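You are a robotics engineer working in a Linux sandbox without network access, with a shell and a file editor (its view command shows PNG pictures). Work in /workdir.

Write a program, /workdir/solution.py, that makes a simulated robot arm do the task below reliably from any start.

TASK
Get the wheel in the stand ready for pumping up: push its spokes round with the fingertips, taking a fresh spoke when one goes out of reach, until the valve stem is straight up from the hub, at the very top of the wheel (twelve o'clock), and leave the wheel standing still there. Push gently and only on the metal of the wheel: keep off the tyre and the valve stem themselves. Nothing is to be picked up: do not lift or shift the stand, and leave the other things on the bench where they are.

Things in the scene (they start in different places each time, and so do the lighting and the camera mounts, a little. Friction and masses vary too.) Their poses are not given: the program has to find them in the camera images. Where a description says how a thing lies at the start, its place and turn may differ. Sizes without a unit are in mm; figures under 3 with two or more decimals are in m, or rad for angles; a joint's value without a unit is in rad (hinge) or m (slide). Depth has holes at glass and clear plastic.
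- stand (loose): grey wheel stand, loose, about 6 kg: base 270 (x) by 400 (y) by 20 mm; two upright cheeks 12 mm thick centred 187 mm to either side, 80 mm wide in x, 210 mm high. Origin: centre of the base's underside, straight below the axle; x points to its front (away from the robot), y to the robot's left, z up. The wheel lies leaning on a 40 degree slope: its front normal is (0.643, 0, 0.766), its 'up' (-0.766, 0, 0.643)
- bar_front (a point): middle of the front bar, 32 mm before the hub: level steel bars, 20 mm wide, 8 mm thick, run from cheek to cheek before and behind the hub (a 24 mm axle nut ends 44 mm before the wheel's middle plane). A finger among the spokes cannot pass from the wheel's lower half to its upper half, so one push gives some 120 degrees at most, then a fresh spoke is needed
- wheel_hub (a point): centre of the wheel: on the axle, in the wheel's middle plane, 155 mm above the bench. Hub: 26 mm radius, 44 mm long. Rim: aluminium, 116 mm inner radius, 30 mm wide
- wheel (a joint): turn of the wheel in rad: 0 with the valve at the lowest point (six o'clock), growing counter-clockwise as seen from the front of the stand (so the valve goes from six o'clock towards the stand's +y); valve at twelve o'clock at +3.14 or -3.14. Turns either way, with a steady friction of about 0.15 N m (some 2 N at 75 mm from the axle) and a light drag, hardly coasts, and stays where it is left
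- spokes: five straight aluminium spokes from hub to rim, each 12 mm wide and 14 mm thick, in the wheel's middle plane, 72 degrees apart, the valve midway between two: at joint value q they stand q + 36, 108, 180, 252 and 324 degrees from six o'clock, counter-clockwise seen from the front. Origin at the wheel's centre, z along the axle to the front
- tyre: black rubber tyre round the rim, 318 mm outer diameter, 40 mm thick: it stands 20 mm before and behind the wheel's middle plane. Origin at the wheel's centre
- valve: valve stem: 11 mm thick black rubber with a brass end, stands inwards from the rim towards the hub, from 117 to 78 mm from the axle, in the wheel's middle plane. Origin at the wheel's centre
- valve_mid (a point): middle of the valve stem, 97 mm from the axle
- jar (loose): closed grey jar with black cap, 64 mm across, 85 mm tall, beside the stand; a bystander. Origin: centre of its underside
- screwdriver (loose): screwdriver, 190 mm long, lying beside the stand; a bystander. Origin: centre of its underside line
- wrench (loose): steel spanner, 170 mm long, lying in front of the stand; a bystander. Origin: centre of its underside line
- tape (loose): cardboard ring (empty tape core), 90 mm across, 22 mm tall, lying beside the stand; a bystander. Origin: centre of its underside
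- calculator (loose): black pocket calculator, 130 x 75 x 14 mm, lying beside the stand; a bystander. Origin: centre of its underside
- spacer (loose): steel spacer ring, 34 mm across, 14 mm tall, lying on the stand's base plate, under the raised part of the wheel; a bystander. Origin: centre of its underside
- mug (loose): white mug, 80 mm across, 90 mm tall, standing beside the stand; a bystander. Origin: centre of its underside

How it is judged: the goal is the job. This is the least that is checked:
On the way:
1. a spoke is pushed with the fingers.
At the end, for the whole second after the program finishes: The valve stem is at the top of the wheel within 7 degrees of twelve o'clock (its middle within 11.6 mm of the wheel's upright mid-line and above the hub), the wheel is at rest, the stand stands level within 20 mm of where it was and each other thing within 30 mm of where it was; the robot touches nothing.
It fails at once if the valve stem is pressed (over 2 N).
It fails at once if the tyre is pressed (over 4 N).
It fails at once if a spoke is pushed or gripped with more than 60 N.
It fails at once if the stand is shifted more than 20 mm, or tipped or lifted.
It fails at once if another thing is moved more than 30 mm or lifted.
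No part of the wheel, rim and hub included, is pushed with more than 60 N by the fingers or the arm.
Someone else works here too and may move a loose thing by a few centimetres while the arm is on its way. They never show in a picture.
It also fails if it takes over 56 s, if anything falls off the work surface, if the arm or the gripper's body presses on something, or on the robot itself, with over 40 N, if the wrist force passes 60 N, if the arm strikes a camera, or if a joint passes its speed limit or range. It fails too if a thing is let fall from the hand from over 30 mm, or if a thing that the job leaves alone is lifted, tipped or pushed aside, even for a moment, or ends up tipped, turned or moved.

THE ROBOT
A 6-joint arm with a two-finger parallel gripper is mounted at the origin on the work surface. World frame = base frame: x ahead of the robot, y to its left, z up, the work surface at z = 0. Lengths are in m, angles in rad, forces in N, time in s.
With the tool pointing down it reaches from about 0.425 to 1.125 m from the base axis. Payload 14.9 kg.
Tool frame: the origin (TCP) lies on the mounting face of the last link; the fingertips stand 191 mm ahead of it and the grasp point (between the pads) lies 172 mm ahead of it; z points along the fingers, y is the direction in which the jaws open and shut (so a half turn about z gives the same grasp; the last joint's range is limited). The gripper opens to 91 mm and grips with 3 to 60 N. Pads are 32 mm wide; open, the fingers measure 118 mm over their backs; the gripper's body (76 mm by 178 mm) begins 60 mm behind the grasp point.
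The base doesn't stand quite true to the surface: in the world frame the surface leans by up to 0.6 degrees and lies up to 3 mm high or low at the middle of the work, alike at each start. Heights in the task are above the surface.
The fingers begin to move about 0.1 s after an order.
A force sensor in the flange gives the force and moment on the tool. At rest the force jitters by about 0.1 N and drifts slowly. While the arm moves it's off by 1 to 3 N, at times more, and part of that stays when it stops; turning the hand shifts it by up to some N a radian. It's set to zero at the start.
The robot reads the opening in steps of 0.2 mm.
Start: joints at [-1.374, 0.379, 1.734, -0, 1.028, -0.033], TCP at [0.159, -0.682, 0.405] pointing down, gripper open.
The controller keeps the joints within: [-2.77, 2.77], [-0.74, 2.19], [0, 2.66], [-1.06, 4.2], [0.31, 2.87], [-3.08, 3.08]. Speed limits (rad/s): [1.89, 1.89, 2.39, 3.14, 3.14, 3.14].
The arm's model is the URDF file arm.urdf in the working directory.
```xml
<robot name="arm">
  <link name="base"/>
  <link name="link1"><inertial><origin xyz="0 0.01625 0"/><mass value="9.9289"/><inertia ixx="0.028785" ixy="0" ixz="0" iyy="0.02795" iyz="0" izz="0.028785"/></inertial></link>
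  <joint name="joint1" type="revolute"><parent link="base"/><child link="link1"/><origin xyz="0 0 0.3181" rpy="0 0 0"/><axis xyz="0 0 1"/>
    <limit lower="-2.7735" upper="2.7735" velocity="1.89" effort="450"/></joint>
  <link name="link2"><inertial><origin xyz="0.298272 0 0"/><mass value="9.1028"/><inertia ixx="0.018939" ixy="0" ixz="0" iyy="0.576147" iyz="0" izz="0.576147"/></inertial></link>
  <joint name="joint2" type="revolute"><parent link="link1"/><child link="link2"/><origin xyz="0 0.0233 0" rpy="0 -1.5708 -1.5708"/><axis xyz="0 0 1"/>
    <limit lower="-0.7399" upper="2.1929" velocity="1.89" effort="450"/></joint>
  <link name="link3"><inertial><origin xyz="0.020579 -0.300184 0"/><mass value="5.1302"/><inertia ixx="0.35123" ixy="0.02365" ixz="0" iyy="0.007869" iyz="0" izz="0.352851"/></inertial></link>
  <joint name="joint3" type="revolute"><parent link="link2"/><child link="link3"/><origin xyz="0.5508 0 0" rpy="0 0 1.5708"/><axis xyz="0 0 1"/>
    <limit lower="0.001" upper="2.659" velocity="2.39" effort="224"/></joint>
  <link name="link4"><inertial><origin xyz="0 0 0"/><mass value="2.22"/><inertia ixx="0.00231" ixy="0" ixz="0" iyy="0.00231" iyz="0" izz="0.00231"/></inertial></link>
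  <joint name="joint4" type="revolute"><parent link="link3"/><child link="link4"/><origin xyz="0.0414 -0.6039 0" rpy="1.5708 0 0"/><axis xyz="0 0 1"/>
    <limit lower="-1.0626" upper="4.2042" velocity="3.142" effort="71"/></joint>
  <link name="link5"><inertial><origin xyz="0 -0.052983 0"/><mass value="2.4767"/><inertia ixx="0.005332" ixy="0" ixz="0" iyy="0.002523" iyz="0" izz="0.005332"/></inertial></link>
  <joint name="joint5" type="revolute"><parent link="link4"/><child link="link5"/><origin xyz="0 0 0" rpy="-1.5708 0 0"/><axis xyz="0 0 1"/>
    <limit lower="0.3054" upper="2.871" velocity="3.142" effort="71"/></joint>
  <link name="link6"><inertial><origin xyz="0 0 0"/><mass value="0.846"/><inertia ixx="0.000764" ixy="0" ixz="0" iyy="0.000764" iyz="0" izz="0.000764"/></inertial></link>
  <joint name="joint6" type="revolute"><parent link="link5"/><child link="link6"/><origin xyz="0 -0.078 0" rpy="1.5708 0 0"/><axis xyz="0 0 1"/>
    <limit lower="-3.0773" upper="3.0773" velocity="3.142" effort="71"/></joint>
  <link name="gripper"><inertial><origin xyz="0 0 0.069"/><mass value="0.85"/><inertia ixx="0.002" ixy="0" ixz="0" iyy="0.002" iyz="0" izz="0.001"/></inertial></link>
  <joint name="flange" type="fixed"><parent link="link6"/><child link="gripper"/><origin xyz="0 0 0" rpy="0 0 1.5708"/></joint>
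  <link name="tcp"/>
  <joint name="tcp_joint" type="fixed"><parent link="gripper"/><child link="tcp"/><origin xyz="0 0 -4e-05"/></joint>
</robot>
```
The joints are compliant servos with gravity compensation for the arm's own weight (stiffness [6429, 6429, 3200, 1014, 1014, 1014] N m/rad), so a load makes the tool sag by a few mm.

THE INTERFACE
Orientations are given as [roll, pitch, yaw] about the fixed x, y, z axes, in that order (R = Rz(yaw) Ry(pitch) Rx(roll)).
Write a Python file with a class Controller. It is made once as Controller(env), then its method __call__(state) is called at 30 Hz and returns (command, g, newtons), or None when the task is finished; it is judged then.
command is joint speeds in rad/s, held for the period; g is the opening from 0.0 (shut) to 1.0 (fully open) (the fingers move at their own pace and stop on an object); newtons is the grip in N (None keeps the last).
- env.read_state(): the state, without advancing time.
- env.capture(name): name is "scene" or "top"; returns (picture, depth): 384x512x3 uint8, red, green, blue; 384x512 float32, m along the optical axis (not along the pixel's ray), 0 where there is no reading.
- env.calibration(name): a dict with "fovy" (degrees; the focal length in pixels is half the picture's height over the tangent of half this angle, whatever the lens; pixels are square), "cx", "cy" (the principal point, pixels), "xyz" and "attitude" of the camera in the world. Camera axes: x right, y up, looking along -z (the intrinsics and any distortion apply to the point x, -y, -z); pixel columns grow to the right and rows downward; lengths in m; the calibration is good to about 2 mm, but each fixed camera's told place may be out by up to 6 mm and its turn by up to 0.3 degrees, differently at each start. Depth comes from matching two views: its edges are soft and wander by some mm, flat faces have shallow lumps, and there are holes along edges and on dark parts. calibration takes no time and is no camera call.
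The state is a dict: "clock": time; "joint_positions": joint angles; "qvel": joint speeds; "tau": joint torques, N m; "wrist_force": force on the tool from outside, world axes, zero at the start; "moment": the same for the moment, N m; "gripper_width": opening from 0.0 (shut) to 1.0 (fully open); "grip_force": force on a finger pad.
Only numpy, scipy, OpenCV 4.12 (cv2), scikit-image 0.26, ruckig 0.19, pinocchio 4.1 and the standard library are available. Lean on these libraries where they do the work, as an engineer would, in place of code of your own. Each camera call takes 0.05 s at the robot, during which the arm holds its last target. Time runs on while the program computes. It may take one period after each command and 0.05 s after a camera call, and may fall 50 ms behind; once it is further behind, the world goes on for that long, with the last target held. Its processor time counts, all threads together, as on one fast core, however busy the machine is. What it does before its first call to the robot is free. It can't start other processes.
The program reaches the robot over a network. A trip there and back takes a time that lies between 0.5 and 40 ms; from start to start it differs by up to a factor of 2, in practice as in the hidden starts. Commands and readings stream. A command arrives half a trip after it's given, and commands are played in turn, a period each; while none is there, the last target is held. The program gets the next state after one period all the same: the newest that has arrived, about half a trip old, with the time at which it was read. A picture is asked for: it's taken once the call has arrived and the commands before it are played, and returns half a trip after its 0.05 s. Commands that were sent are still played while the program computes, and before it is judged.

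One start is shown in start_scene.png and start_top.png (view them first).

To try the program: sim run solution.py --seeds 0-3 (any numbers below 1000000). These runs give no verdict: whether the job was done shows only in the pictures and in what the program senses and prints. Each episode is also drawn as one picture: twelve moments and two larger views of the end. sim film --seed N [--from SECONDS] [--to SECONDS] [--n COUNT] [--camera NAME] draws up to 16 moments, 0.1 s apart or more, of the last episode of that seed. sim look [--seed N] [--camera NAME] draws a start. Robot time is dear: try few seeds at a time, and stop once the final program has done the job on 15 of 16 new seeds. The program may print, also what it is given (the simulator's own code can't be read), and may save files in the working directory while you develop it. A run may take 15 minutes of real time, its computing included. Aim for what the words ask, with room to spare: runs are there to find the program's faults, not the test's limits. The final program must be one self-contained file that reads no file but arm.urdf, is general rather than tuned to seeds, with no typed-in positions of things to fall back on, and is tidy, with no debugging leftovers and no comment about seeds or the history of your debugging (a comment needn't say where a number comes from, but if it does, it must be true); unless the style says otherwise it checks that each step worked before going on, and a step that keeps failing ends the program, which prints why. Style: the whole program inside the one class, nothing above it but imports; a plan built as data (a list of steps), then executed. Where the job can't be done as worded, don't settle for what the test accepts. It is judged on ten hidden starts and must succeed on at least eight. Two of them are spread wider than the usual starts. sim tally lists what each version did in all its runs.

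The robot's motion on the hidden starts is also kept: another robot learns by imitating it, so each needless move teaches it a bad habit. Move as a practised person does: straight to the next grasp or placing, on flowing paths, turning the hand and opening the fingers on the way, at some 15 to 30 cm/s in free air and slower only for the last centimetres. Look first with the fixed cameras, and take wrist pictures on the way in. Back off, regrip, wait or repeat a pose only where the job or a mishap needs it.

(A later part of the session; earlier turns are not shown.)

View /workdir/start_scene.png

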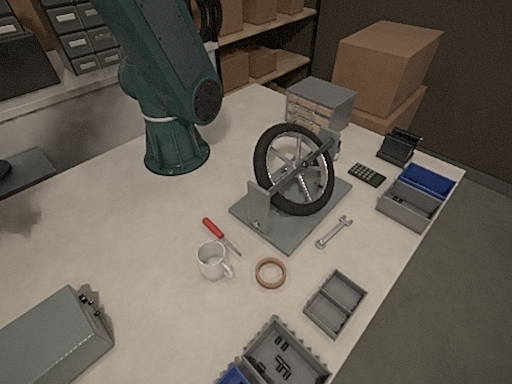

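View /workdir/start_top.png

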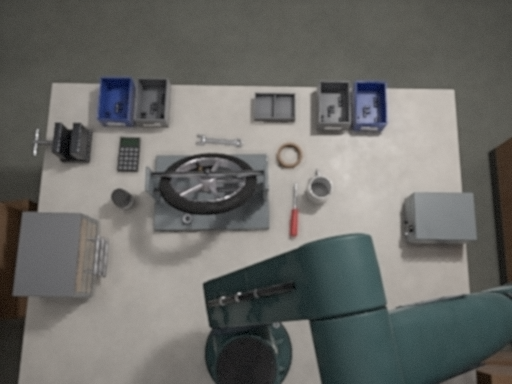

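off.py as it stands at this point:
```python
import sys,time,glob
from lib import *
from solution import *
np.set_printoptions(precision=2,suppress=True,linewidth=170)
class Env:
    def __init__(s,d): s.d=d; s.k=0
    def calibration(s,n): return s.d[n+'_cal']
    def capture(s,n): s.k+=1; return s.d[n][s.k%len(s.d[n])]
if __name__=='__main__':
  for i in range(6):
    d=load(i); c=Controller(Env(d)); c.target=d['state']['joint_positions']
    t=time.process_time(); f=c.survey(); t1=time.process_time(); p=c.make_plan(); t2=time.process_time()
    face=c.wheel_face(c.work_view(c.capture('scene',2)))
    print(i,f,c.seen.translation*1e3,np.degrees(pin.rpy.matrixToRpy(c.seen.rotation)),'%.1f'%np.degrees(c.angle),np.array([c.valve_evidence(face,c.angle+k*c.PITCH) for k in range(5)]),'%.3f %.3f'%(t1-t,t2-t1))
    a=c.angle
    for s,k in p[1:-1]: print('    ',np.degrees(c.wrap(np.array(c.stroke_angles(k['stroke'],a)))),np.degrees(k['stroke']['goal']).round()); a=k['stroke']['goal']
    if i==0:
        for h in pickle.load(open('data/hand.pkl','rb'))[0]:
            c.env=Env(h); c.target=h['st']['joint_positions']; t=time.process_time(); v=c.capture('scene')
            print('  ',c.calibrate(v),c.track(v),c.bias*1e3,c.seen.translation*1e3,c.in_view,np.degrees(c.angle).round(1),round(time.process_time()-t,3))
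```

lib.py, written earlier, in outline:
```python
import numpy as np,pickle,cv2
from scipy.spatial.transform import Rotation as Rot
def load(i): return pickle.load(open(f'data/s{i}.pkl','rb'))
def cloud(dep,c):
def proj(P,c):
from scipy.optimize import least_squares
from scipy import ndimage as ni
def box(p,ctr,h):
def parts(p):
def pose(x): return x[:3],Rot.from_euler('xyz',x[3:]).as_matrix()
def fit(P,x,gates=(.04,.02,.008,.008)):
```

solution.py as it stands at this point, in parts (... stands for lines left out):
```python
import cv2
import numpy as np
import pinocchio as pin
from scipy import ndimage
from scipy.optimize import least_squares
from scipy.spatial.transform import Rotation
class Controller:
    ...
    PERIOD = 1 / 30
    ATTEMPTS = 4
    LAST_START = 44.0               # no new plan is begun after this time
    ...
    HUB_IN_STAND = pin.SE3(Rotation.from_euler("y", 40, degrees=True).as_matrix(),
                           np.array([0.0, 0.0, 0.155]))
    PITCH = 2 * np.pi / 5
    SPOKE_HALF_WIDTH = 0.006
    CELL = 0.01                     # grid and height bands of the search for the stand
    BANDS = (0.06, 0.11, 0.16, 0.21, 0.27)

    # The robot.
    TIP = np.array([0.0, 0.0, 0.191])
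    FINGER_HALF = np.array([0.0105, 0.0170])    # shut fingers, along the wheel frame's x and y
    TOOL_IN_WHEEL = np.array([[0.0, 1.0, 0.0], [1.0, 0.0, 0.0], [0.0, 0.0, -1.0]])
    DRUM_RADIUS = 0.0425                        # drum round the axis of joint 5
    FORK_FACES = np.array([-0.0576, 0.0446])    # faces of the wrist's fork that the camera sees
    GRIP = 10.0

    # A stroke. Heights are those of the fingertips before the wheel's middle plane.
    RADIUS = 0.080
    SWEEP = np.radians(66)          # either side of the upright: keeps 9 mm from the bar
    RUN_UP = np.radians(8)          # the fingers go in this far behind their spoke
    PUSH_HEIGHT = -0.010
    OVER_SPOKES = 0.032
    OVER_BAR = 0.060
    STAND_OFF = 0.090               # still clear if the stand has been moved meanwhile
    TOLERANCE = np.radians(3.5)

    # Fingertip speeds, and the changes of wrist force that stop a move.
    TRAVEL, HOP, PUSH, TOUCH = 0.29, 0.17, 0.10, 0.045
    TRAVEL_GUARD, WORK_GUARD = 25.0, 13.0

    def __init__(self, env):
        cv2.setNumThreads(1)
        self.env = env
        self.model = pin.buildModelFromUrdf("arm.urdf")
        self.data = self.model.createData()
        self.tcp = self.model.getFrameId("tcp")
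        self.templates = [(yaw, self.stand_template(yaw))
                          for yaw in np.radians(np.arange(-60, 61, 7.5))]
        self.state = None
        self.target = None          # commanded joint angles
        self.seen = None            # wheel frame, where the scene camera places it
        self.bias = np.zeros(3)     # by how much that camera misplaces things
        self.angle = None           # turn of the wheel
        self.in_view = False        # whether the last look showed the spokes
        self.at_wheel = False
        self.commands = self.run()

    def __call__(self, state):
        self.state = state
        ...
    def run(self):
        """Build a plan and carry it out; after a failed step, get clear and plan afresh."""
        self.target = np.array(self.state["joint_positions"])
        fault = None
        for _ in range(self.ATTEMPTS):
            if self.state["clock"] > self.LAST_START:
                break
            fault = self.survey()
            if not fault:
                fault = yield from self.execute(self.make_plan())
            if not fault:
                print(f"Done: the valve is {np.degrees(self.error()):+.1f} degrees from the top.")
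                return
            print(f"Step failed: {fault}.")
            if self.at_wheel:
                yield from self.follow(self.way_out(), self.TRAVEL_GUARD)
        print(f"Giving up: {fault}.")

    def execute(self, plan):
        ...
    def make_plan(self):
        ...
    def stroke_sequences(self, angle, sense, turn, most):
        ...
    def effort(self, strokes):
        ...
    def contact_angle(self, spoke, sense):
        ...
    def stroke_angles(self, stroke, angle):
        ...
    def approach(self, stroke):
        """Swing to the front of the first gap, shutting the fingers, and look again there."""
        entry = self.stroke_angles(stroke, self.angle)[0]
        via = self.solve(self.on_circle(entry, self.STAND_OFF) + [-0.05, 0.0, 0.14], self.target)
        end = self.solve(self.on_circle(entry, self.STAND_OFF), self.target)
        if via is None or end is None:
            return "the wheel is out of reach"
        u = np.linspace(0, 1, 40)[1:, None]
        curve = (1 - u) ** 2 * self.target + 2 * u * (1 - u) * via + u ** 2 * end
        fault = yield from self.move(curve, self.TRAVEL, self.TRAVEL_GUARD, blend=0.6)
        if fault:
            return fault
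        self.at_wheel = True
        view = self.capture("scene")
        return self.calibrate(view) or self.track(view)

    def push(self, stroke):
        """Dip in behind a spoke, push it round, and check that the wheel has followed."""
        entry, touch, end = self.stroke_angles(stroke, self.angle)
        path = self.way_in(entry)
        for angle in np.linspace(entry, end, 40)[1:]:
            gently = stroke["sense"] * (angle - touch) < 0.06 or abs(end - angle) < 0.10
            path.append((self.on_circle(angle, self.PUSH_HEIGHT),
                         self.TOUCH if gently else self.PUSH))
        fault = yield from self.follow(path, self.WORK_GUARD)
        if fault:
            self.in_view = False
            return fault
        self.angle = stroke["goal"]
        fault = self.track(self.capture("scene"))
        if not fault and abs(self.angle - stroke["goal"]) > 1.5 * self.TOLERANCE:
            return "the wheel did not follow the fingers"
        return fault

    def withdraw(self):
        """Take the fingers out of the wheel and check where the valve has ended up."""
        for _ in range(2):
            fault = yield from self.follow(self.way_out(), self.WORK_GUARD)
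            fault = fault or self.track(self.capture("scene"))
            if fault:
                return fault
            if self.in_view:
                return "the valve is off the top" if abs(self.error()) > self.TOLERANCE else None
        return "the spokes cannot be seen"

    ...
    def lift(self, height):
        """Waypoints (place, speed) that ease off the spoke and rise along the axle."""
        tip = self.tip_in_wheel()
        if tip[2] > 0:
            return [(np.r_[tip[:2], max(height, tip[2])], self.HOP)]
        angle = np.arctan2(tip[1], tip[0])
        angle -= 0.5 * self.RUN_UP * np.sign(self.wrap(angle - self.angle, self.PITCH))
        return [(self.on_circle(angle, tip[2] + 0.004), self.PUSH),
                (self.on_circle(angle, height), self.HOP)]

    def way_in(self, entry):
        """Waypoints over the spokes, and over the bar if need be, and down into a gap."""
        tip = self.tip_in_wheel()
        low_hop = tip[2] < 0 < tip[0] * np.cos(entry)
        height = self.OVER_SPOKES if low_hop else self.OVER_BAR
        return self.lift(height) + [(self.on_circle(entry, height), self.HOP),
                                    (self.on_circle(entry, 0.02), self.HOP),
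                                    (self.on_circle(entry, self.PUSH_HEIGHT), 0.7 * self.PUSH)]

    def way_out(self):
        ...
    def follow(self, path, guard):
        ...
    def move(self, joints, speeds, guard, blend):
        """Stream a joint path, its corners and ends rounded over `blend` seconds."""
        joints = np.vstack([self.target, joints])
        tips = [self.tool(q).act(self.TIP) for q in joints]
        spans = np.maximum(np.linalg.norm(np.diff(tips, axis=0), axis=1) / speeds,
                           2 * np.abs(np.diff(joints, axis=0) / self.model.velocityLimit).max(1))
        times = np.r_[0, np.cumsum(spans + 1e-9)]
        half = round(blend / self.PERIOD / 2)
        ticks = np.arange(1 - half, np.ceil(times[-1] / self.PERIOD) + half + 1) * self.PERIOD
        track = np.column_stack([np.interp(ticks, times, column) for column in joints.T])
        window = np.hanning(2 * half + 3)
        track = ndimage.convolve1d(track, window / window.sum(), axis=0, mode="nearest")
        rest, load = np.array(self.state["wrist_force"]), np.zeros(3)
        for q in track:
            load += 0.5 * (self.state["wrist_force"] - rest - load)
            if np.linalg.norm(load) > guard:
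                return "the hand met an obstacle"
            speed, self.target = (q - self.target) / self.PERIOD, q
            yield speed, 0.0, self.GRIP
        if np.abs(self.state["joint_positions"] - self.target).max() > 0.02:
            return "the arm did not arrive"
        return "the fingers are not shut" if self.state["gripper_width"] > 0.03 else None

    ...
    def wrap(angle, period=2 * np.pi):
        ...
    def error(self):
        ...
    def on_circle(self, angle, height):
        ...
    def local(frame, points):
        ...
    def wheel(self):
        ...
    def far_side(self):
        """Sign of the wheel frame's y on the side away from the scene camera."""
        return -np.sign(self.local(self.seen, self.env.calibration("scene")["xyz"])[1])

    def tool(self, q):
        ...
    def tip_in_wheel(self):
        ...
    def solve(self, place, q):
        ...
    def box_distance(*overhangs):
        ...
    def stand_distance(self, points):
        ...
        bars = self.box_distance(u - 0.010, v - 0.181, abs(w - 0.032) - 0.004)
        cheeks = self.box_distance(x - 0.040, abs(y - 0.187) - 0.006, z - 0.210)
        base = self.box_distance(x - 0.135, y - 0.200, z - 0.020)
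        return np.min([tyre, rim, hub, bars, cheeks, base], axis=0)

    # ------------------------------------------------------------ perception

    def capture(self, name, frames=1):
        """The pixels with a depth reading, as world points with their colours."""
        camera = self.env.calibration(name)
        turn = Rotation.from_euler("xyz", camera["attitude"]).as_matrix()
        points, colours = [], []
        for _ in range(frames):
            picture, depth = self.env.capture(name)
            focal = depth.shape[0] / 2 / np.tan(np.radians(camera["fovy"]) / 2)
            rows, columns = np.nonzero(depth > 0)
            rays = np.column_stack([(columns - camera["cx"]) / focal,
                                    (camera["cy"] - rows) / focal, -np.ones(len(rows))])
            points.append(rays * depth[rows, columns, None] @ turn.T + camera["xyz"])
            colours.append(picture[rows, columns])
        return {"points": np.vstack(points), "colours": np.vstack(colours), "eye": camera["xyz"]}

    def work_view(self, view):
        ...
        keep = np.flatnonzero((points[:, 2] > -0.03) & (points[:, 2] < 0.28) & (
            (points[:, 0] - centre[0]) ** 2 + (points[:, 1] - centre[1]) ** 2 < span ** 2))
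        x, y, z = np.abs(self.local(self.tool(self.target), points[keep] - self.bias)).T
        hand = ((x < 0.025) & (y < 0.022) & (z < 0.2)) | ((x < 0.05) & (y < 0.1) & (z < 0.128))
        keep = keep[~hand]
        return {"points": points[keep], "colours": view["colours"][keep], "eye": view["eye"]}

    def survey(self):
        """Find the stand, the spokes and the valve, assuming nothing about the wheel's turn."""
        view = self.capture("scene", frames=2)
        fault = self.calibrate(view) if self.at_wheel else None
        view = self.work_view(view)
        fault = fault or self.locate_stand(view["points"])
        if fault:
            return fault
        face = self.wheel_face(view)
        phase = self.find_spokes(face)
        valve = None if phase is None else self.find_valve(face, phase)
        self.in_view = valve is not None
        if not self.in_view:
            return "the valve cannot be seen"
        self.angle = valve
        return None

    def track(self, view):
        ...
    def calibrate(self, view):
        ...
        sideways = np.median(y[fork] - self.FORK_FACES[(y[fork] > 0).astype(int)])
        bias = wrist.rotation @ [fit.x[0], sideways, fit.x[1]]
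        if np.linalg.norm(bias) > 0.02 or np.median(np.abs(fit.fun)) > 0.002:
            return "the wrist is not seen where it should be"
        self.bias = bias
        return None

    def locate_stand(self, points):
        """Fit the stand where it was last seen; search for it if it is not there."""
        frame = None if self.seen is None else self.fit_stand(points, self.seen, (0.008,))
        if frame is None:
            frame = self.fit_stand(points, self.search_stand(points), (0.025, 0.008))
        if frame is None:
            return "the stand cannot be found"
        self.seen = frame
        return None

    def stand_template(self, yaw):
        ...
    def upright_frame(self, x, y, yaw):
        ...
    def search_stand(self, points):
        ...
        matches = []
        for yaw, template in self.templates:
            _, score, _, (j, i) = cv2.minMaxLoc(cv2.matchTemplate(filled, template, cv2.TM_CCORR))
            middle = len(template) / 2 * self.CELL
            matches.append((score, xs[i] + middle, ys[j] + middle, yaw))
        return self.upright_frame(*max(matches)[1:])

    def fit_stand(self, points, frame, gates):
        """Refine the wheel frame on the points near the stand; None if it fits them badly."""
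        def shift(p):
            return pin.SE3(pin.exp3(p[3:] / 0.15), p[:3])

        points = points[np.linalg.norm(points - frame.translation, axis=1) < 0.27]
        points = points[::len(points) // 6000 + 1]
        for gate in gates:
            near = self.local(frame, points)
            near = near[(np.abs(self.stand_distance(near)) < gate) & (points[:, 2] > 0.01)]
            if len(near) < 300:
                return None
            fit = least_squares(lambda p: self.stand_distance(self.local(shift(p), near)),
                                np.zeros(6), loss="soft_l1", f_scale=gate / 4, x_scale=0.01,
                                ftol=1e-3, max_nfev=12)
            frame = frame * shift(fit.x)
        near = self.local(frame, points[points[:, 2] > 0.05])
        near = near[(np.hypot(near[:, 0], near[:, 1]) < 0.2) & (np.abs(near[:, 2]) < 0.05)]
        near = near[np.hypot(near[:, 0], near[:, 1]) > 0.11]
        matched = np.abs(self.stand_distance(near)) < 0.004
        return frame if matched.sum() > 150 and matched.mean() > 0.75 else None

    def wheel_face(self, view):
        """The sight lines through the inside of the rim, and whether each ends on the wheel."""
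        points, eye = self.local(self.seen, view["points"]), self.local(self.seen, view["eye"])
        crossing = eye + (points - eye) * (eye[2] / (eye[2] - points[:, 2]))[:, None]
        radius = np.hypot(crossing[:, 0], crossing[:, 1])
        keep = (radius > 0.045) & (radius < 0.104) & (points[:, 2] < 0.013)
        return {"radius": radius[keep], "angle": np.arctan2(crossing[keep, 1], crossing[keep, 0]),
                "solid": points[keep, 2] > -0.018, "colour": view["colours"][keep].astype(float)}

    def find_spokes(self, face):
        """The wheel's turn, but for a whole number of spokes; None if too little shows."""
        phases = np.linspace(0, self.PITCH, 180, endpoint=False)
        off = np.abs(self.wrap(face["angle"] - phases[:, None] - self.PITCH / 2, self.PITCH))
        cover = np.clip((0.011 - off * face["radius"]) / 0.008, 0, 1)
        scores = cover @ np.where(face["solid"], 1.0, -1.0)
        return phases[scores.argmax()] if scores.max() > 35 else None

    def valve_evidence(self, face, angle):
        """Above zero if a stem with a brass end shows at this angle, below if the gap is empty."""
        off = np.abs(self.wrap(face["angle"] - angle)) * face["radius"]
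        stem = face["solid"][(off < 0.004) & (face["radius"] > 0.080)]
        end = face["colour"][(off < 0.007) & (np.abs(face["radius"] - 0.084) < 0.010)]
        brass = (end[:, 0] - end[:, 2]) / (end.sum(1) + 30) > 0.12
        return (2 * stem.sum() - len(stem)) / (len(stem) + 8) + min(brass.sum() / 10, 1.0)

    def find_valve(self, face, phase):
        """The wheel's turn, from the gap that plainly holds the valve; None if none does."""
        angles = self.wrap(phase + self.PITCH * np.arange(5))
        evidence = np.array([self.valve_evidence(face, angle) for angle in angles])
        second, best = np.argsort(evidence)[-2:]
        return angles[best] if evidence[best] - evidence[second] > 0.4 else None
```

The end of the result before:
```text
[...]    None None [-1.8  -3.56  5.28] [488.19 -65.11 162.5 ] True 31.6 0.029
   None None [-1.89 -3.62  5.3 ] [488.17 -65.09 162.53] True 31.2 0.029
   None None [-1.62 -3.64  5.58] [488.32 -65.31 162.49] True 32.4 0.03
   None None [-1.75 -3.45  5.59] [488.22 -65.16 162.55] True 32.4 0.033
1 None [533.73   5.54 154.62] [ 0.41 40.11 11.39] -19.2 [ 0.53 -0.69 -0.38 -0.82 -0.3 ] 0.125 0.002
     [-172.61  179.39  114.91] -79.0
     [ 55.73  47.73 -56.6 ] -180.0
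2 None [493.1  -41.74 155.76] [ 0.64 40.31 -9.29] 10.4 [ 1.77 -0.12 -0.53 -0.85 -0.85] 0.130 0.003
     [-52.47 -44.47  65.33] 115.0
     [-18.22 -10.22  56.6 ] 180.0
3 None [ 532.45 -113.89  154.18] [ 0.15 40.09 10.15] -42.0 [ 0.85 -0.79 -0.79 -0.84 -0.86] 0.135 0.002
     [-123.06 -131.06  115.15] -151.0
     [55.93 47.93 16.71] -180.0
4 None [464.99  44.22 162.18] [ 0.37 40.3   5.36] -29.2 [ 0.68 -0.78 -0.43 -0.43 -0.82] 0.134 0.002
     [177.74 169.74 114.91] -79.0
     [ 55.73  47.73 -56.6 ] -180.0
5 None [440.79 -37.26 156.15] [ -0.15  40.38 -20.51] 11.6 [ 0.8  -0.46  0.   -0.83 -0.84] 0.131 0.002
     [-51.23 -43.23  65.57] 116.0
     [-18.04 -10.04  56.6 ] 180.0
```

```bash
cd /workdir; cat > dry.py <<'E'
from off import *
d=load(0); c=Controller(Env(d)); rng=np.random.default_rng(0)
F=np.array([[x,y*(.0095+(.191-z)*.08),z] for x in(-.0175,0,.0175) for y in(-1,0,1) for z in np.linspace(.12,.191,18)])
B=np.array([[x,y,z] for x in(-.038,0,.038) for y in np.linspace(-.089,.089,9) for z in(.07,.119)])
c.survey=lambda:None; c.capture=lambda *a:None; c.calibrate=lambda v:None
def tr(v): c.in_view=True
c.track=tr
import io,contextlib
R=[]
for k in range(200):
    x,y,yaw,a=rng.uniform(.38,.65),rng.uniform(-.22,.22),rng.uniform(-.55,.55),rng.uniform(-np.pi,np.pi) if k%2 else rng.uniform(-.9,.9)
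    c.seen=c.upright_frame(x,y,yaw); c.angle=a; c.at_wheel=False
    if abs(c.error())<.07: continue
    st=dict(d['state']); st['gripper_width']=0; c.commands=c.run(); q=st['joint_positions'].copy(); n=0; m=np.ones(5); vm=0; tips=[]
    with contextlib.redirect_stdout(io.StringIO()) as o:
      while (r:=c(st)) is not None:
        q=q+r[0]/30; st['joint_positions']=q; n+=1; T=c.tool(q); M=c.seen.inverse()*T; tips.append(T.act(c.TIP))
        f=c.stand_distance(F@M.rotation.T+M.translation).min(); b=c.stand_distance(B@M.rotation.T+M.translation).min()
        j=int(c.at_wheel); m[j]=min(m[j],f); m[2]=min(m[2],b); vm=max(vm,(abs(r[0])/c.model.velocityLimit).max())
        if not j: m[3]=min(m[3],tips[-1][2])
        m[4]=min(m[4],np.linalg.norm(c.data.oMi[4].translation-d['scene_cal']['xyz']))
    v=np.diff(tips,axis=0)*30
    if 'fail' in o.getvalue(): print(x,y,yaw,a,o.getvalue()); continue
    R.append([x,y,yaw,a,n/30,*m*1e3,vm,np.linalg.norm(v,axis=1).max(),np.linalg.norm(np.diff(v,axis=0)*30,axis=1).max()])
R=np.array(R); print('x y yaw a T approach finger body zmin cam vj v acc'); print(R.min(0));print(np.median(R,0));print(R.max(0)); print(R[R[:,5].argsort()[:4]]); print(R[R[:,6].argsort()[:4]])
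E
OPENBLAS_NUM_THREADS=1 python3 dry.py
cat > devtail.py <<'E'


import pickle
Base=Controller
class Controller(Base):
    def __init__(s,env):
        super().__init__(env); s.log=[]; s.caps=[]; np.set_printoptions(precision=1,suppress=True,linewidth=170)
        class E:
            calibration=staticmethod(env.calibration); read_state=staticmethod(env.read_state)
            def capture(_,n):
                r=env.capture(n); s.caps.append((n,r,s.target.copy(),s.state['clock'])); return r
        s.env=E(); s.sc=None
    def __call__(s,st):
        r=super().__call__(st); s.log.append((st,s.target.copy(),s.at_wheel))
        if r is None:
            cal=s.env.calibration('scene'); f='data/r_%.5f.pkl'%cal['xyz'][0]; print(f)
            pickle.dump(dict(log=s.log,caps=s.caps,scene_cal=cal,seen=s.seen.homogeneous,bias=s.bias,angle=s.angle),open(f,'wb'))
        return r
    def show(s,k,a,f):
        if s.seen is None: return
        print('%5.2f'%s.state['clock'],k,f or '',s.seen.translation*1e3,'yaw %.1f'%np.degrees(pin.rpy.matrixToRpy(s.seen.rotation)[2]),'bias',s.bias*1e3,'view',s.in_view,'pred %.1f got %.1f'%(np.degrees(a or 0),np.degrees(s.angle or 0)))
    def survey(s):
        a=s.angle; f=super().survey(); s.show('survey',a,f); return f
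    def track(s,v):
        a=s.angle; f=super().track(v); s.show('track',a,f); return f
    def find_valve(s,face,ph):
        print('   valve',[round(float(s.valve_evidence(face,ph+k*s.PITCH)),2) for k in range(5)]); return super().find_valve(face,ph)
E
cat solution.py devtail.py > dev.py
```

```text
x y yaw a T approach finger body zmin cam vj v acc
[  0.38  -0.22  -0.54  -2.96   6.13  24.16   9.37  25.99 172.52 242.32   0.2    0.29   0.87]
[  0.53  -0.     0.09  -0.06  10.27  64.17  10.37  26.   191.46 317.33   0.24   0.29   1.17]
[  0.65   0.22   0.55   3.07  11.7   78.99  16.33  26.   213.08 410.36   0.33   0.29   1.18]
[[  0.39  -0.13   0.49  -2.12   6.67  24.16  15.06  26.   173.78 391.87   0.31   0.29   0.87]
 [  0.42  -0.18   0.26   2.26   6.27  25.48  15.06  26.   172.71 364.04   0.28   0.29   0.87]
 [  0.47  -0.15   0.54   0.75   9.87  25.89  10.47  25.99 175.14 353.94   0.28   0.29   1.15]
 [  0.49  -0.22   0.27   2.21   6.33  25.9   15.06  26.   173.01 330.74   0.25   0.29   0.87]]
[[  0.53  -0.18  -0.12  -0.77   9.6   60.12   9.37  26.   213.08 295.96   0.25   0.29   1.17]
 [  0.59   0.03  -0.31   0.1   10.77  59.13   9.37  26.   195.93 295.95   0.21   0.29   1.17]
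 [  0.48  -0.04   0.05  -0.7   10.03  58.2    9.38  26.   213.08 335.25   0.27   0.29   1.17]
 [  0.57   0.04  -0.42   1.06  10.23  78.84   9.39  26.   172.55 309.98   0.21   0.29   1.17]]
```

```bash
cd /workdir; python3 - <<'E'
s=open('solution.py').read()
s=s.replace('''        entry = self.stroke_angles(stroke, self.angle)[0]
        via = self.solve(self.on_circle(entry, self.STAND_OFF) + [-0.05, 0.0, 0.14], self.target)
        end = self.solve(self.on_circle(entry, self.STAND_OFF), self.target)
''','''        place = self.on_circle(self.stroke_angles(stroke, self.angle)[0], self.STAND_OFF)
        via = self.solve(self.ARCH + [0.0, place[1], 0.0], self.target)
        end = self.solve(place, self.target)
''').replace('''    TOLERANCE =''','''    ARCH = np.array([-0.13, 0.0, 0.27])     # draws the approach up and over the cheek
    TOLERANCE =''')
open('solution.py','w').write(s)
E
OPENBLAS_NUM_THREADS=1 python3 dry.py | head -8; cat solution.py devtail.py > dev.py; sim run dev.py --seeds 0-2
```

```text
x y yaw a T approach finger body zmin cam vj v acc
[  0.38  -0.22  -0.54  -2.96   6.2   55.63   9.37  25.99 172.52 221.92   0.2    0.29   0.87]
[  0.53  -0.     0.09  -0.06  10.33  74.45  10.37  26.   191.46 295.63   0.24   0.29   1.17]
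[  0.65   0.22   0.55   3.07  11.8   78.99  16.33  26.   213.08 395.3    0.32   0.29   1.18]
[[  0.57   0.18   0.36  -0.58  11.33  55.63  10.24  26.   213.08 270.6    0.23   0.29   1.17]
 [  0.47  -0.05  -0.01  -0.05  10.5   55.65  10.54  25.99 202.76 318.67   0.27   0.29   1.16]
 [  0.6   -0.21  -0.14  -0.05  10.33  55.67  10.46  25.99 202.7  245.83   0.23   0.29   1.16]
 [  0.47  -0.11   0.25  -0.04  10.4   55.76  10.04  25.99 202.48 311.04   0.27   0.29   1.16]]
seed 0: ran (11.92 s, 0.11 s of it while the program computed)
  peaks (forces smoothed over 0.04 s; joint_speed as a share of its limit): {'wrist_N': 7.52, 'joint_speed': 0.26}
  printed:
       valve [0.58, -0.81, -0.84, -0.84, -0.8]
     0.00 survey  [488.3 -65.1 162.5] yaw -0.0 bias [0. 0. 0.] view True pred 0.0 got 32.0
     3.72 track  [488.2 -65.3 162.6] yaw -0.1 bias [-1.7 -3.3  4.1] view True pred 32.0 got 32.0
     6.57 track  [488.4 -65.  162.5] yaw 0.1 bias [-1.7 -3.3  4.1] view True pred 115.0 got 116.4
     9.72 track  [488.3 -65.3 162.8] yaw 0.0 bias [-1.7 -3.3  4.1] view True pred 180.0 got 182.0
    10.57 track  [488.4 -65.3 162.5] yaw 0.0 bias [-1.7 -3.3  4.1] view True pred 182.0 got 181.6
    Done: the valve is +1.6 degrees from the top.
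    data/r_0.87145.pkl
seed 1: ran (12.58 s, 0.1 s of it while the program computed)
  peaks (forces smoothed over 0.04 s; joint_speed as a share of its limit): {'wrist_N': 6.64, 'joint_speed': 0.26}
  printed:
       valve [-0.69, -0.75, -0.82, -0.3, 0.53]
     0.00 survey  [533.7   5.5 154.6] yaw 11.3 bias [0. 0. 0.] view True pred 0.0 got -19.2
     4.01 track  [533.8   5.5 154.7] yaw 11.3 bias [ 0.8 -2.2 -2.1] view True pred -19.2 got -19.2
     6.56 track  [534.1   5.6 154.7] yaw 11.3 bias [ 0.8 -2.2 -2.1] view True pred -79.2 got -79.2
    10.38 track  [533.8   5.6 154.6] yaw 11.4 bias [ 0.8 -2.2 -2.1] view True pred -180.0 got -179.2
    11.23 track  [534.1   5.6 154.5] yaw 11.3 bias [ 0.8 -2.2 -2.1] view True pred -179.2 got -178.4
    Done: the valve is +1.6 degrees from the top.
    data/r_0.87411.pkl
seed 2: ran (12.08 s, 0.1 s of it while the program computed)
  peaks (forces smoothed over 0.04 s; joint_speed as a share of its limit): {'wrist_N': 7.15, 'joint_speed': 0.25}
  printed:
       valve [1.77, -0.12, -0.82, -0.85, -0.85]
     0.00 survey  [493.1 -41.8 155.8] yaw -9.2 bias [0. 0. 0.] view True pred 0.0 got 10.4
     3.61 track  [493.4 -41.4 155.5] yaw -9.6 bias [-2.   1.  -2.5] view True pred 10.4 got 10.8
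     6.72 track  [493.3 -41.2 155.9] yaw -9.4 bias [-2.   1.  -2.5] view True pred 115.4 got 116.4
     9.88 track  [493.3 -41.6 155.8] yaw -9.5 bias [-2.   1.  -2.5] view True pred 180.0 got 182.0
    10.73 track  [493.3 -41.7 155.8] yaw -9.4 bias [-2.   1.  -2.5] view True pred 182.0 got 181.6
    Done: the valve is +1.6 degrees from the top.
    data/r_0.89071.pkl
seed 0 drawn, picture: /workdir/pics/film_11_0.png
seed 1 drawn, picture: /workdir/pics/film_11_1.png
seed 2 drawn, picture: /workdir/pics/film_11_2.png
3 run
```

```bash
cd /workdir; cat > rv.py <<'E'
import sys,glob,os
from lib import *
fs=sorted(glob.glob('data/r_*.pkl'),key=os.path.getmtime)[-int(sys.argv[1]):]
rows=[]
for f in fs:
    d=pickle.load(open(f,'rb')); T=d['seen']; g=np.linspace(-.165,.165,330); x,y=np.meshgrid(g,g,indexing='ij')
    uv=proj(np.stack([x,y,0*x],-1)@T[:3,:3].T+T[:3,3],d['scene_cal'])[0].astype(np.float32)
    ims=[cv2.remap(c[1][0][...,::-1].copy(),uv[...,0],uv[...,1],cv2.INTER_CUBIC) for c in (d['caps'][0],d['caps'][-1])]
    for s_ in(-1,1): cv2.line(ims[1],(165,165),(int(165+s_*160*np.sin(.122)),6),(0,255,0))
    a=np.full((330,900,3),255,np.uint8); L=[l for l in d['log'] if l[2]]
    t=np.array([l[0]['clock'] for l in L]); F=np.array([l[0]['wrist_force'] for l in L]); F=(F-F[0])@T[:3,:3]
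    for k in range(-10,11,5): cv2.line(a,(0,165-k*15),(900,165-k*15),(200,200,200))
    for k in range(3,14): cv2.putText(a,str(k),(int((k-t[0])*110),325),0,.4,(0,0,0))
    for j,c in enumerate([(0,0,255),(0,160,0),(255,0,0)]): cv2.polylines(a,[np.c_[(t-t[0])*110,165-F[:,j]*15].astype(np.int32)],False,c)
    cv2.putText(a,f,(5,15),0,.5,(0,0,0))
    rows.append(np.hstack(ims+[a]))
cv2.imwrite('b.png',np.vstack(rows))
E
python3 rv.py 3
```

View /workdir/b.png

View /workdir/pics/film_11_1.png

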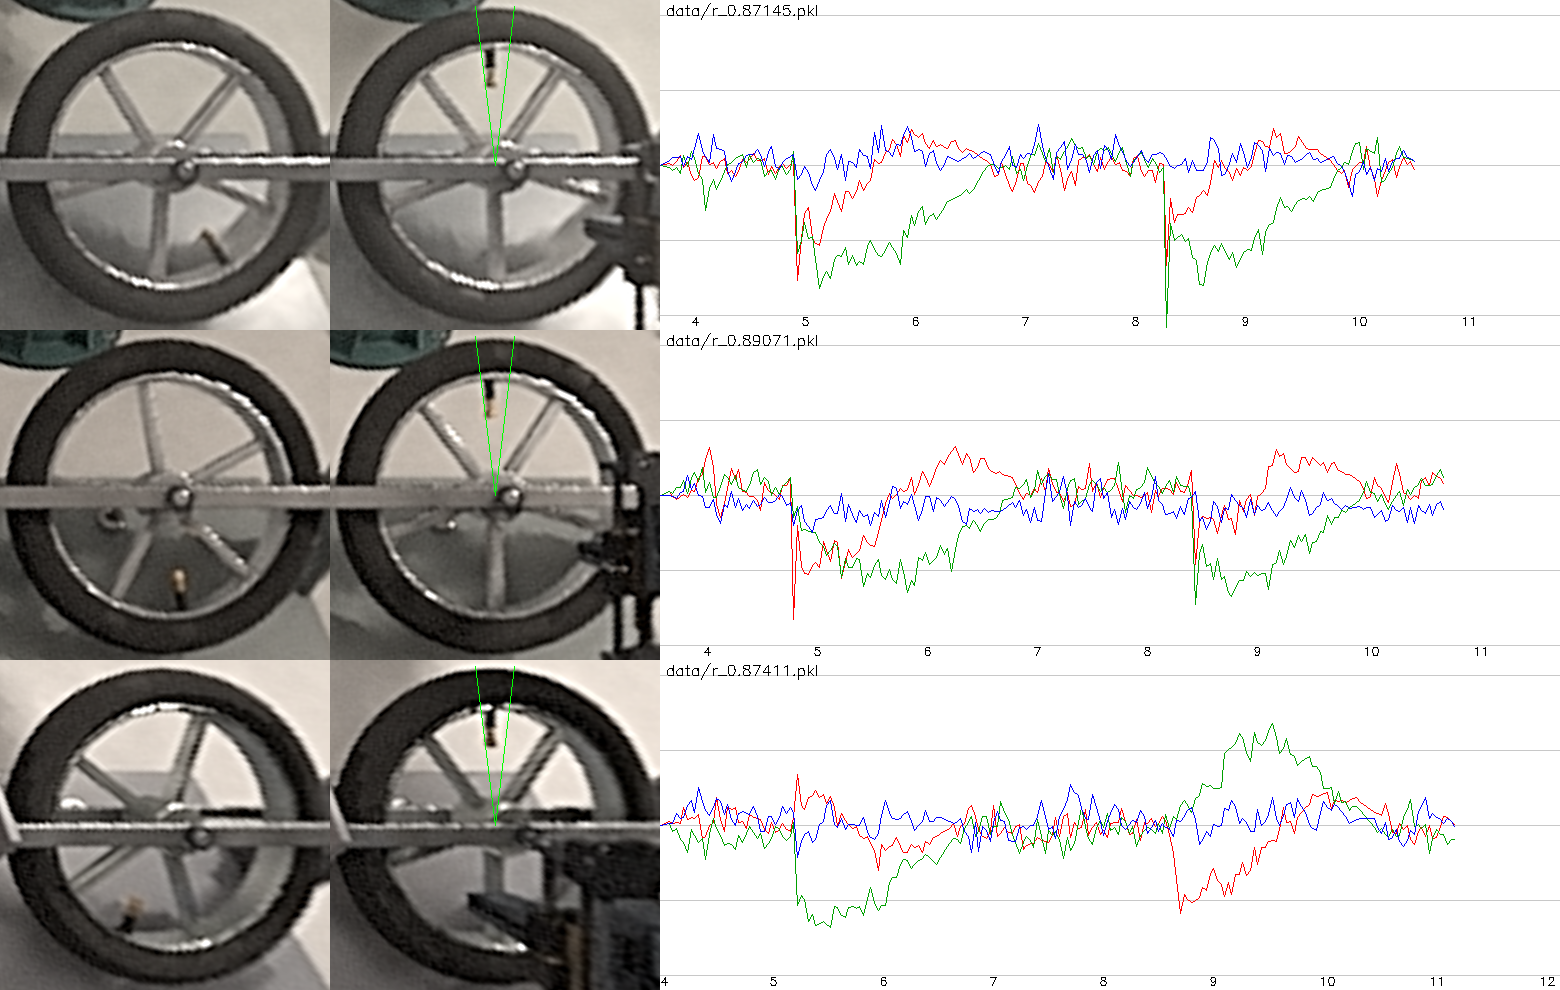

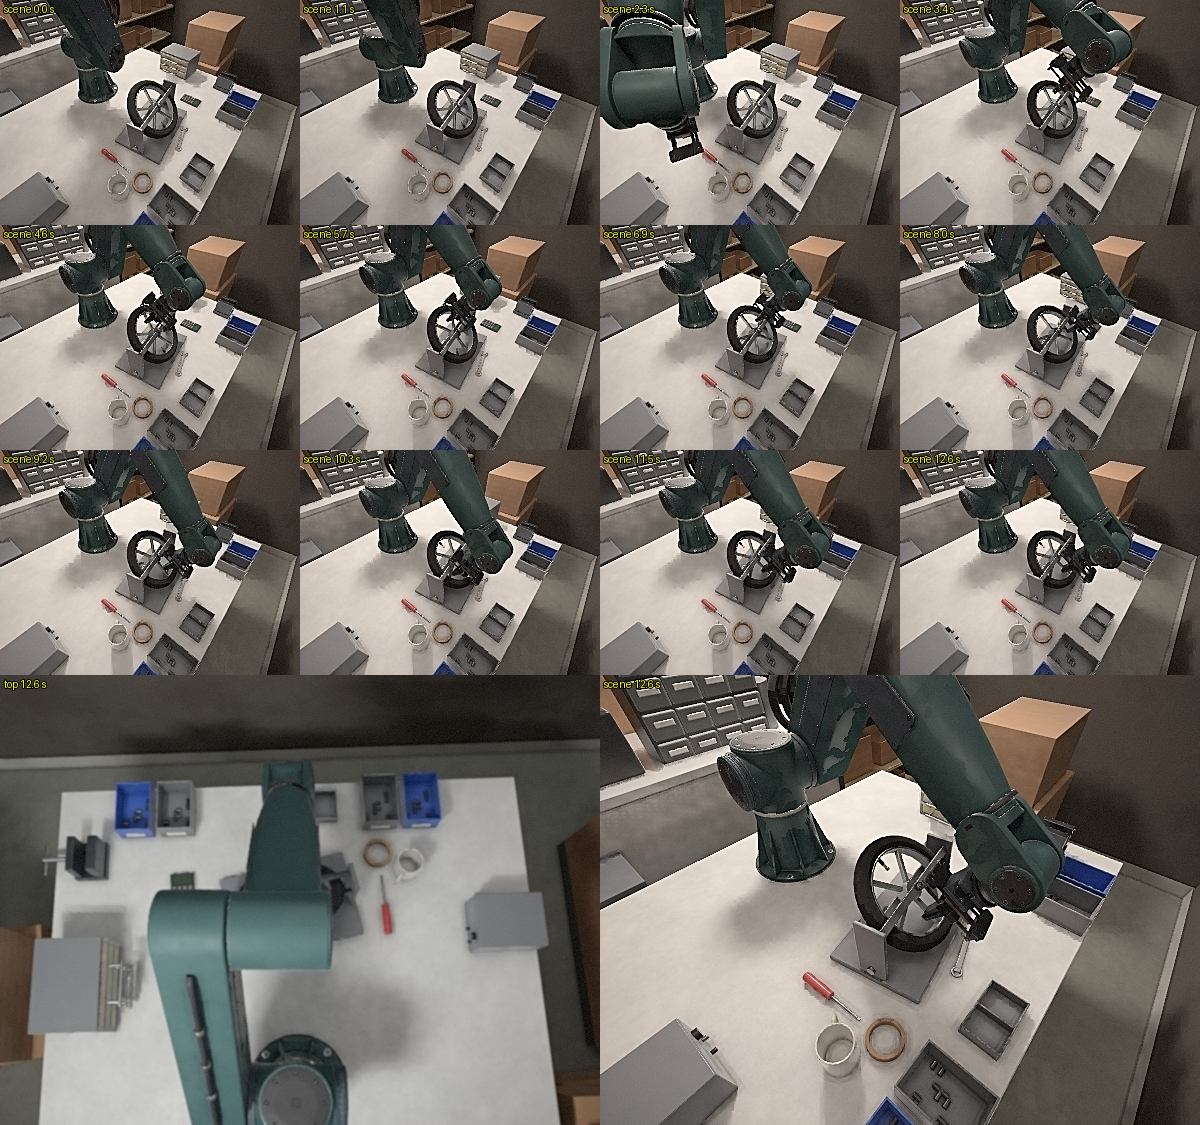

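```bash
cd /workdir; python3 - <<'E'
s=open('solution.py').read()
def rep(a,b):
    global s
    assert s.count(a)==1,a
    s=s.replace(a,b)
def between(a,b,new):
    global s
    i=s.index(a); j=s.index(b,i) if b else len(s)
    s=s[:i]+new+s[j:]
rep('''    FORK_FACES = np.array([-0.0576, 0.0446])    # faces of the wrist's fork that the camera sees
''','''    FORK_MIDDLE, FORK_HALF = 0.0511, 0.0065     # the plates on either side of that drum
''')
rep("0.29, 0.17, 0.10, 0.045","0.29, 0.17, 0.085, 0.03")
rep("    TRAVEL_GUARD, WORK_GUARD = 25.0, 13.0\n","""    TRAVEL_GUARD = np.array([25.0, 25.0, 25.0])     # along the wheel frame's axes
    WORK_GUARD = np.array([17.0, 17.0, 9.0])
""")
rep("            fault = self.survey()\n","            fault = self.look(frames=2) or (None if self.in_view else \"the valve cannot be seen\")\n")
rep("# whether the last look showed the spokes","# whether the last look showed that turn")
rep('''        view = self.capture("scene")
        return self.calibrate(view) or self.track(view)
''','''        return self.look()
''')
rep('''            gently = stroke["sense"] * (angle - touch) < 0.06 or abs(end - angle) < 0.10
''','''            gently = min(abs(angle - touch), abs(angle - end)) < 0.07
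''')
rep("np.linspace(entry, end, 40)","np.linspace(entry, end, 80)")
rep('''        if fault:
            self.in_view = False
            return fault
        self.angle = stroke["goal"]
        fault = self.track(self.capture("scene"))
''','''        if fault:
            tip = self.tip_in_wheel()
            pushed = self.wrap(np.arctan2(tip[1], tip[0]) - touch)
            if self.progress > len(dip) and stroke["sense"] * pushed > 0:
                self.angle += pushed
            return fault
        self.angle = stroke["goal"]
        fault = self.look()
''')
rep("        path = self.way_in(entry)\n","        dip, arc = self.way_in(entry), []\n")
rep('''            path.append((self.on_circle(angle, self.PUSH_HEIGHT),
                         self.TOUCH if gently else self.PUSH))
        fault = yield from self.follow(path, self.WORK_GUARD)''','''            arc.append((self.on_circle(angle, self.PUSH_HEIGHT),
                        self.TOUCH if gently else self.PUSH))
        fault = yield from self.follow(dip + arc, self.WORK_GUARD)''')
rep('''        self.seen = None ''','''        self.progress = 0           # waypoints of the last move that were passed
        self.seen = None ''')
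rep('''fault or self.track(self.capture("scene"))''',"fault or self.look()")
rep('"the spokes cannot be seen"','"the valve cannot be seen"')
rep('''        for q in track:
''','''        for q, self.progress in zip(track, np.searchsorted(times[1:], ticks)):
''')
rep("np.linalg.norm(load) > guard","np.linalg.norm(load @ self.seen.rotation / guard) > 1")
rep('''        for q, self.progress in zip(track, np.searchsorted(times[1:], ticks)):
''','''        for q, tick in zip(track, ticks):
            self.progress = np.searchsorted(times[1:], tick)
''')
rep("def capture(self, name, frames=1)","def capture(self, frames)")
rep("The pixels with a depth reading","The scene camera's pixels that have a depth")
rep("self.env.calibration(name)",'self.env.calibration("scene")')
rep("self.env.capture(name)",'self.env.capture("scene")')
between("    def survey(self)","    def locate_stand",'''    def look(self, frames=1):
        """Bring the stand's pose up to date, and the wheel's turn if enough of it shows."""
        view = self.capture(frames)
        if self.at_wheel:
            self.calibrate(view)
        view = self.work_view(view)
        fault = self.locate_stand(view["points"])
        angle = None if fault else self.find_valve(self.wheel_face(view))
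        self.in_view = angle is not None
        if self.in_view:
            self.angle = angle
        return fault

    def calibrate(self, view):
        """Measure the camera's error on what shows of the robot's wrist, whose place is known."""
        pin.forwardKinematics(self.model, self.data, self.target)
        wrist = self.data.oMi[self.model.getJointId("joint4")].copy()
        points = self.local(wrist, view["points"] - self.bias)
        x, y, z = points[np.abs(points).max(1) < 0.08].T
        miss = np.zeros(3)
        drum = (np.abs(y) < 0.028) & (np.hypot(x, z) < 0.058) & (x < -0.005)
        if drum.sum() > 200:
            fit = least_squares(
                lambda c: np.hypot(x[drum] - c[0], z[drum] - c[1]) - self.DRUM_RADIUS,
                np.zeros(2), loss="soft_l1", f_scale=0.0005, x_scale=0.01)
            miss[[0, 2]] = fit.x
        fork = y[(np.abs(x) < 0.028) & (np.abs(y) > 0.028) & (z < -0.055)]
        if len(fork) > 40:
            plate = np.sign(fork) * self.FORK_MIDDLE
            facing = np.sign(self.local(wrist, view["eye"])[1] - plate)
            miss[1] = np.median(fork - plate - facing * self.FORK_HALF)
        bias = self.bias + wrist.rotation @ miss
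        if np.linalg.norm(bias) < 0.018:
            self.bias = bias

''')
between("    def valve_evidence",None,'''    def valve_evidence(self, face, angle):
        """Above zero if a stem with a brass end shows at this angle, below if the gap is empty."""
        off = np.abs(self.wrap(face["angle"] - angle)) * face["radius"]
        stem = face["solid"][(off < 0.004) & (face["radius"] > 0.080)]
        brass = face["brass"][(off < 0.007) & (np.abs(face["radius"] - 0.084) < 0.010)]
        return (2 * stem.sum() - len(stem)) / (len(stem) + 8) + 2 * brass.sum() / (len(brass) + 8)

    def find_valve(self, face):
        """The wheel's turn, from the gap that plainly holds the valve; None if none does."""
        phase = self.find_spokes(face)
        if phase is None:
            return None
        expected = phase if self.angle is None else self.angle
        angles = expected + self.wrap(phase - expected, self.PITCH) + self.PITCH * np.arange(-2, 3)
        evidence = np.array([self.valve_evidence(face, angle) for angle in angles])
        if self.angle is not None:
            evidence[2] += 0.6      # a hidden valve is most likely where it was pushed to
        second, best = np.argsort(evidence)[-2:]
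        return angles[best] if evidence[best] - evidence[second] > 0.4 else None
''')
rep('''        return {"radius": radius[keep], "angle": np.arctan2(crossing[keep, 1], crossing[keep, 0]),
                "solid": points[keep, 2] > -0.018, "colour": view["colours"][keep].astype(float)}''','''        red, green, blue = view["colours"].T.astype(float)
        warmth = (red - blue) / (red + green + blue + 30)
        return {"radius": radius[keep], "angle": np.arctan2(crossing[keep, 1], crossing[keep, 0]),
                "solid": points[keep, 2] > -0.018, "brass": warmth[keep] > np.median(warmth) + 0.04}''')
open('solution.py','w').write(s)
s=open('devtail.py').read()
between("    def survey",None,'''    def look(s,frames=1):
        a=s.angle; s.ev=[]; f=super().look(frames); s.show(str(s.ev),a,f); return f
    def valve_evidence(s,face,a):
        e=super().valve_evidence(face,a); s.ev.append(round(float(e),1)); return e
''')
open('devtail.py','w').write(s)
E
cat > off2.py <<'E'
from off import *
import os
rng=np.random.default_rng(0)
c=Controller(None)
for i in range(6):
    d=load(i); c.env=Env(d); c.seen=c.angle=None; c.target=d['state']['joint_positions']; f=c.look(2)
    face=c.wheel_face(c.work_view(c.capture(2))); print(i,f,np.array([c.valve_evidence(face,c.angle+k*c.PITCH) for k in range(5)]))
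# stand moved during the approach: replay the hover picture with a wrong prior pose
for f in sorted(glob.glob('data/r_*.pkl'),key=os.path.getmtime):
    d=pickle.load(open(f,'rb')); cap=d['caps'][2]; c.env=Env(dict(scene=[cap[1]],scene_cal=d['scene_cal'])); c.target=cap[2]; c.at_wheel=True
    T=pin.SE3(d['seen']); E=[];tt=[]
    for k in range(30):
        a=rng.uniform(0,7); r=.003+.002*k
        c.seen=pin.SE3(pin.rpy.rpyToMatrix(0,0,rng.uniform(-.2,.2)*(k%2))@T.rotation,T.translation+[r*np.cos(a),r*np.sin(a),0]); c.bias=np.zeros(3); c.angle=None
        t=time.process_time(); ff=c.look(); tt.append(time.process_time()-t); E.append(99 if ff else max(np.linalg.norm(c.seen.translation-T.translation)*1e3,100*np.linalg.norm(pin.log3(c.seen.rotation.T@T.rotation))))
    print(f,np.sort(E)[-5:],round(max(tt),2))
# is the wrist in frame at the hover?
U=[]
for k in range(300):
    c.seen=c.upright_frame(rng.uniform(.4,.62),rng.uniform(-.2,.2),rng.uniform(-.5,.5)); c.bias=np.zeros(3)
    q=c.solve(c.on_circle(rng.uniform(0,7),.09),load(0)['state']['joint_positions']); c.tool(q); U.append(proj(c.data.oMi[4].translation,d['scene_cal'])[0])
print(np.percentile(U,[0,2,10,50,90,100],axis=0))
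E
OPENBLAS_NUM_THREADS=1 python3 off2.py
```

```text
0 None [ 0.8  -0.8  -0.78 -0.85 -0.8 ]
1 None [ 1.46 -0.69 -0.38 -0.82 -0.3 ]
2 None [ 2.19 -0.12 -0.53 -0.85 -0.85]
3 None [ 1.2  -0.79 -0.79 -0.84 -0.86]
4 None [ 1.14 -0.78 -0.43 -0.43 -0.82]
5 None [ 1.57 -0.46  0.   -0.83 -0.84]
data/r_0.87145.pkl [1.06 1.13 1.13 1.47 1.48] 0.13
data/r_0.89071.pkl [0.84 1.67 1.93 4.23 9.1 ] 0.12
data/r_0.87411.pkl [ 0.48  0.49  0.5   3.32 10.35] 0.11
[[203.35  55.26]
 [244.32  68.43]
 [281.92  80.7 ]
 [346.2  133.77]
 [404.93 205.1 ]
 [442.97 315.18]]
```

```bash
cd /workdir; python3 - <<'E'
s=open('solution.py').read()
def rep(a,b):
    global s
    assert s.count(a)==1,a
    s=s.replace(a,b)
rep("self.seen, (0.008,))","self.seen, [0.008] * 2)")
rep("(0.025, 0.008))","[0.025] + [0.008] * 5)")
rep("None if it fits them badly.","None if it does not fit them.")
rep('''            frame = frame * shift(fit.x)
''','''            frame = frame * shift(fit.x)
            if gate == gates[-1] and np.linalg.norm(fit.x) < 0.002:
                break
        else:
            return None
''')
rep('''        near = near[(np.hypot(near[:, 0], near[:, 1]) < 0.2) & (np.abs(near[:, 2]) < 0.05)]
        near = near[np.hypot(near[:, 0], near[:, 1]) > 0.11]
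        matched = np.abs(self.stand_distance(near)) < 0.004
''','''        radius = np.hypot(near[:, 0], near[:, 1])
        round_tyre = near[(radius > 0.11) & (radius < 0.2) & (np.abs(near[:, 2]) < 0.05)]
        matched = np.abs(self.stand_distance(round_tyre)) < 0.004
''')
open('solution.py','w').write(s)
E
OPENBLAS_NUM_THREADS=1 python3 off2.py | grep data; sed 's/^        return frame if matched/        self.ev.append("m%d/%.2f"%(matched.sum(),matched.mean()))\n&/; s/^        return phases\[/        self.ev.append("s%d"%scores.max())\n&/' solution.py | cat - devtail.py > dev.py; sim run dev.py --seeds 3-8
```

```text
data/r_0.87145.pkl [0.33 0.33 0.33 0.33 0.33] 0.14
data/r_0.89071.pkl [0.44 0.48 0.48 0.5  0.59] 0.13
data/r_0.87411.pkl [ 0.37  0.41  0.48 10.23 10.51] 0.13
seed 3: stopped at 0.00 s: the program stopped with an error, or used up its computing time (0.0 s)
  peaks (forces smoothed over 0.04 s; joint_speed as a share of its limit): {'wrist_N': 0.0, 'joint_speed': 0.0}
  printed:
    Traceback (most recent call last):
      File "/workdir/dev.py", line 4, in <module>
        Base=Controller
             ^^^^^^^^^^
    NameError: name 'Controller' is not defined
seed 4: stopped at 0.00 s: the program stopped with an error, or used up its computing time (0.0 s)
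  peaks (forces smoothed over 0.04 s; joint_speed as a share of its limit): {'wrist_N': 0.0, 'joint_speed': 0.0}
  printed:
    Traceback (most recent call last):
      File "/workdir/dev.py", line 4, in <module>
        Base=Controller
             ^^^^^^^^^^
    NameError: name 'Controller' is not defined
seed 5: stopped at 0.00 s: the program stopped with an error, or used up its computing time (0.0 s)
  peaks (forces smoothed over 0.04 s; joint_speed as a share of its limit): {'wrist_N': 0.0, 'joint_speed': 0.0}
  printed:
    Traceback (most recent call last):
      File "/workdir/dev.py", line 4, in <module>
        Base=Controller
             ^^^^^^^^^^
    NameError: name 'Controller' is not defined
seed 6: stopped at 0.00 s: the program stopped with an error, or used up its computing time (0.0 s)
  peaks (forces smoothed over 0.04 s; joint_speed as a share of its limit): {'wrist_N': 0.0, 'joint_speed': 0.0}
  printed:
    Traceback (most recent call last):
      File "/workdir/dev.py", line 4, in <module>
        Base=Controller
             ^^^^^^^^^^
    NameError: name 'Controller' is not defined
seed 7: stopped at 0.00 s: the program stopped with an error, or used up its computing time (0.0 s)
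  peaks (forces smoothed over 0.04 s; joint_speed as a share of its limit): {'wrist_N': 0.0, 'joint_speed': 0.0}
  printed:
    Traceback (most recent call last):
      File "/workdir/dev.py", line 4, in <module>
        Base=Controller
             ^^^^^^^^^^
    NameError: name 'Controller' is not defined
seed 8: stopped at 0.00 s: the program stopped with an error, or used up its computing time (0.0 s)
  peaks (forces smoothed over 0.04 s; joint_speed as a share of its limit): {'wrist_N': 0.0, 'joint_speed': 0.0}
  printed:
    Traceback (most recent call last):
      File "/workdir/dev.py", line 4, in <module>
        Base=Controller
             ^^^^^^^^^^
    NameError: name 'Controller' is not defined
6 run
sed: -e expression #1, char 64: unknown option to 's'
```

```bash
cd /workdir; python3 - <<'E'
s=open('solution.py').read()
def rep(a,b):
    global s
    assert s.count(a)==1,a
    s=s.replace(a,b)
rep('self.locate_stand(view["points"])','self.locate_stand(view)')
rep('def locate_stand(self, points)','def locate_stand(self, view)')
rep('self.fit_stand(points, self.seen,','self.fit_stand(view, self.seen,')
rep('self.fit_stand(points, self.search_stand(points),','self.fit_stand(view, self.search_stand(view["points"]),')
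rep('def fit_stand(self, points,','def fit_stand(self, view,')
rep('''        points = points[np.linalg.norm(points - frame.translation, axis=1) < 0.27]
''','''        points = view["points"][np.linalg.norm(view["points"] - frame.translation, axis=1) < 0.27]
''')
rep('''            near = near[(np.abs(self.stand_distance(near)) < gate) & (points[:, 2] > 0.01)]
''','''            distance = self.stand_distance(near)
            nearer_eye = near + 0.002 * (self.local(frame, view["eye"]) - near)
            faces_eye = self.stand_distance(nearer_eye) > distance
            near = near[(np.abs(distance) < gate) & faces_eye & (points[:, 2] > 0.01)]
''')
open('solution.py','w').write(s)
E
cat > mkdev.py <<'E'
s=open('solution.py').read()
s=s.replace('        return frame if matched','        self.ev.append("m%d/%.2f"%(matched.sum(),matched.mean()))\n        return frame if matched')
s=s.replace('        return phases[','        self.ev.append("s%d"%scores.max())\n        return phases[')
open('dev.py','w').write(s+open('devtail.py').read())
E
sed -i 's/for k in range(30):/for k in range(90):/; s/r=.003+.002\*k/r=.003+.0006*k/' off2.py
OPENBLAS_NUM_THREADS=1 python3 off2.py; python3 mkdev.py; python3 -c "import dev"
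```

```text
0 None [ 0.78 -0.8  -0.78 -0.85 -0.8 ]
1 None [ 1.5  -0.69 -0.38 -0.82 -0.3 ]
2 None [ 2.19 -0.12 -0.5  -0.85 -0.84]
3 None [ 1.24 -0.78 -0.79 -0.84 -0.86]
4 None [ 1.14 -0.78 -0.43 -0.43 -0.82]
5 None [ 1.57 -0.46  0.   -0.83 -0.85]
data/r_0.87145.pkl [0.29 0.29 0.29 0.32 0.33] 0.15
data/r_0.89071.pkl [0.58 0.58 0.58 0.58 0.58] 0.14
data/r_0.87411.pkl [0.45 0.47 0.49 0.5  0.52] 0.14
[[203.35  52.84]
 [240.03  65.45]
 [276.21  81.6 ]
 [347.89 133.53]
 [403.61 207.4 ]
 [454.08 315.18]]
```

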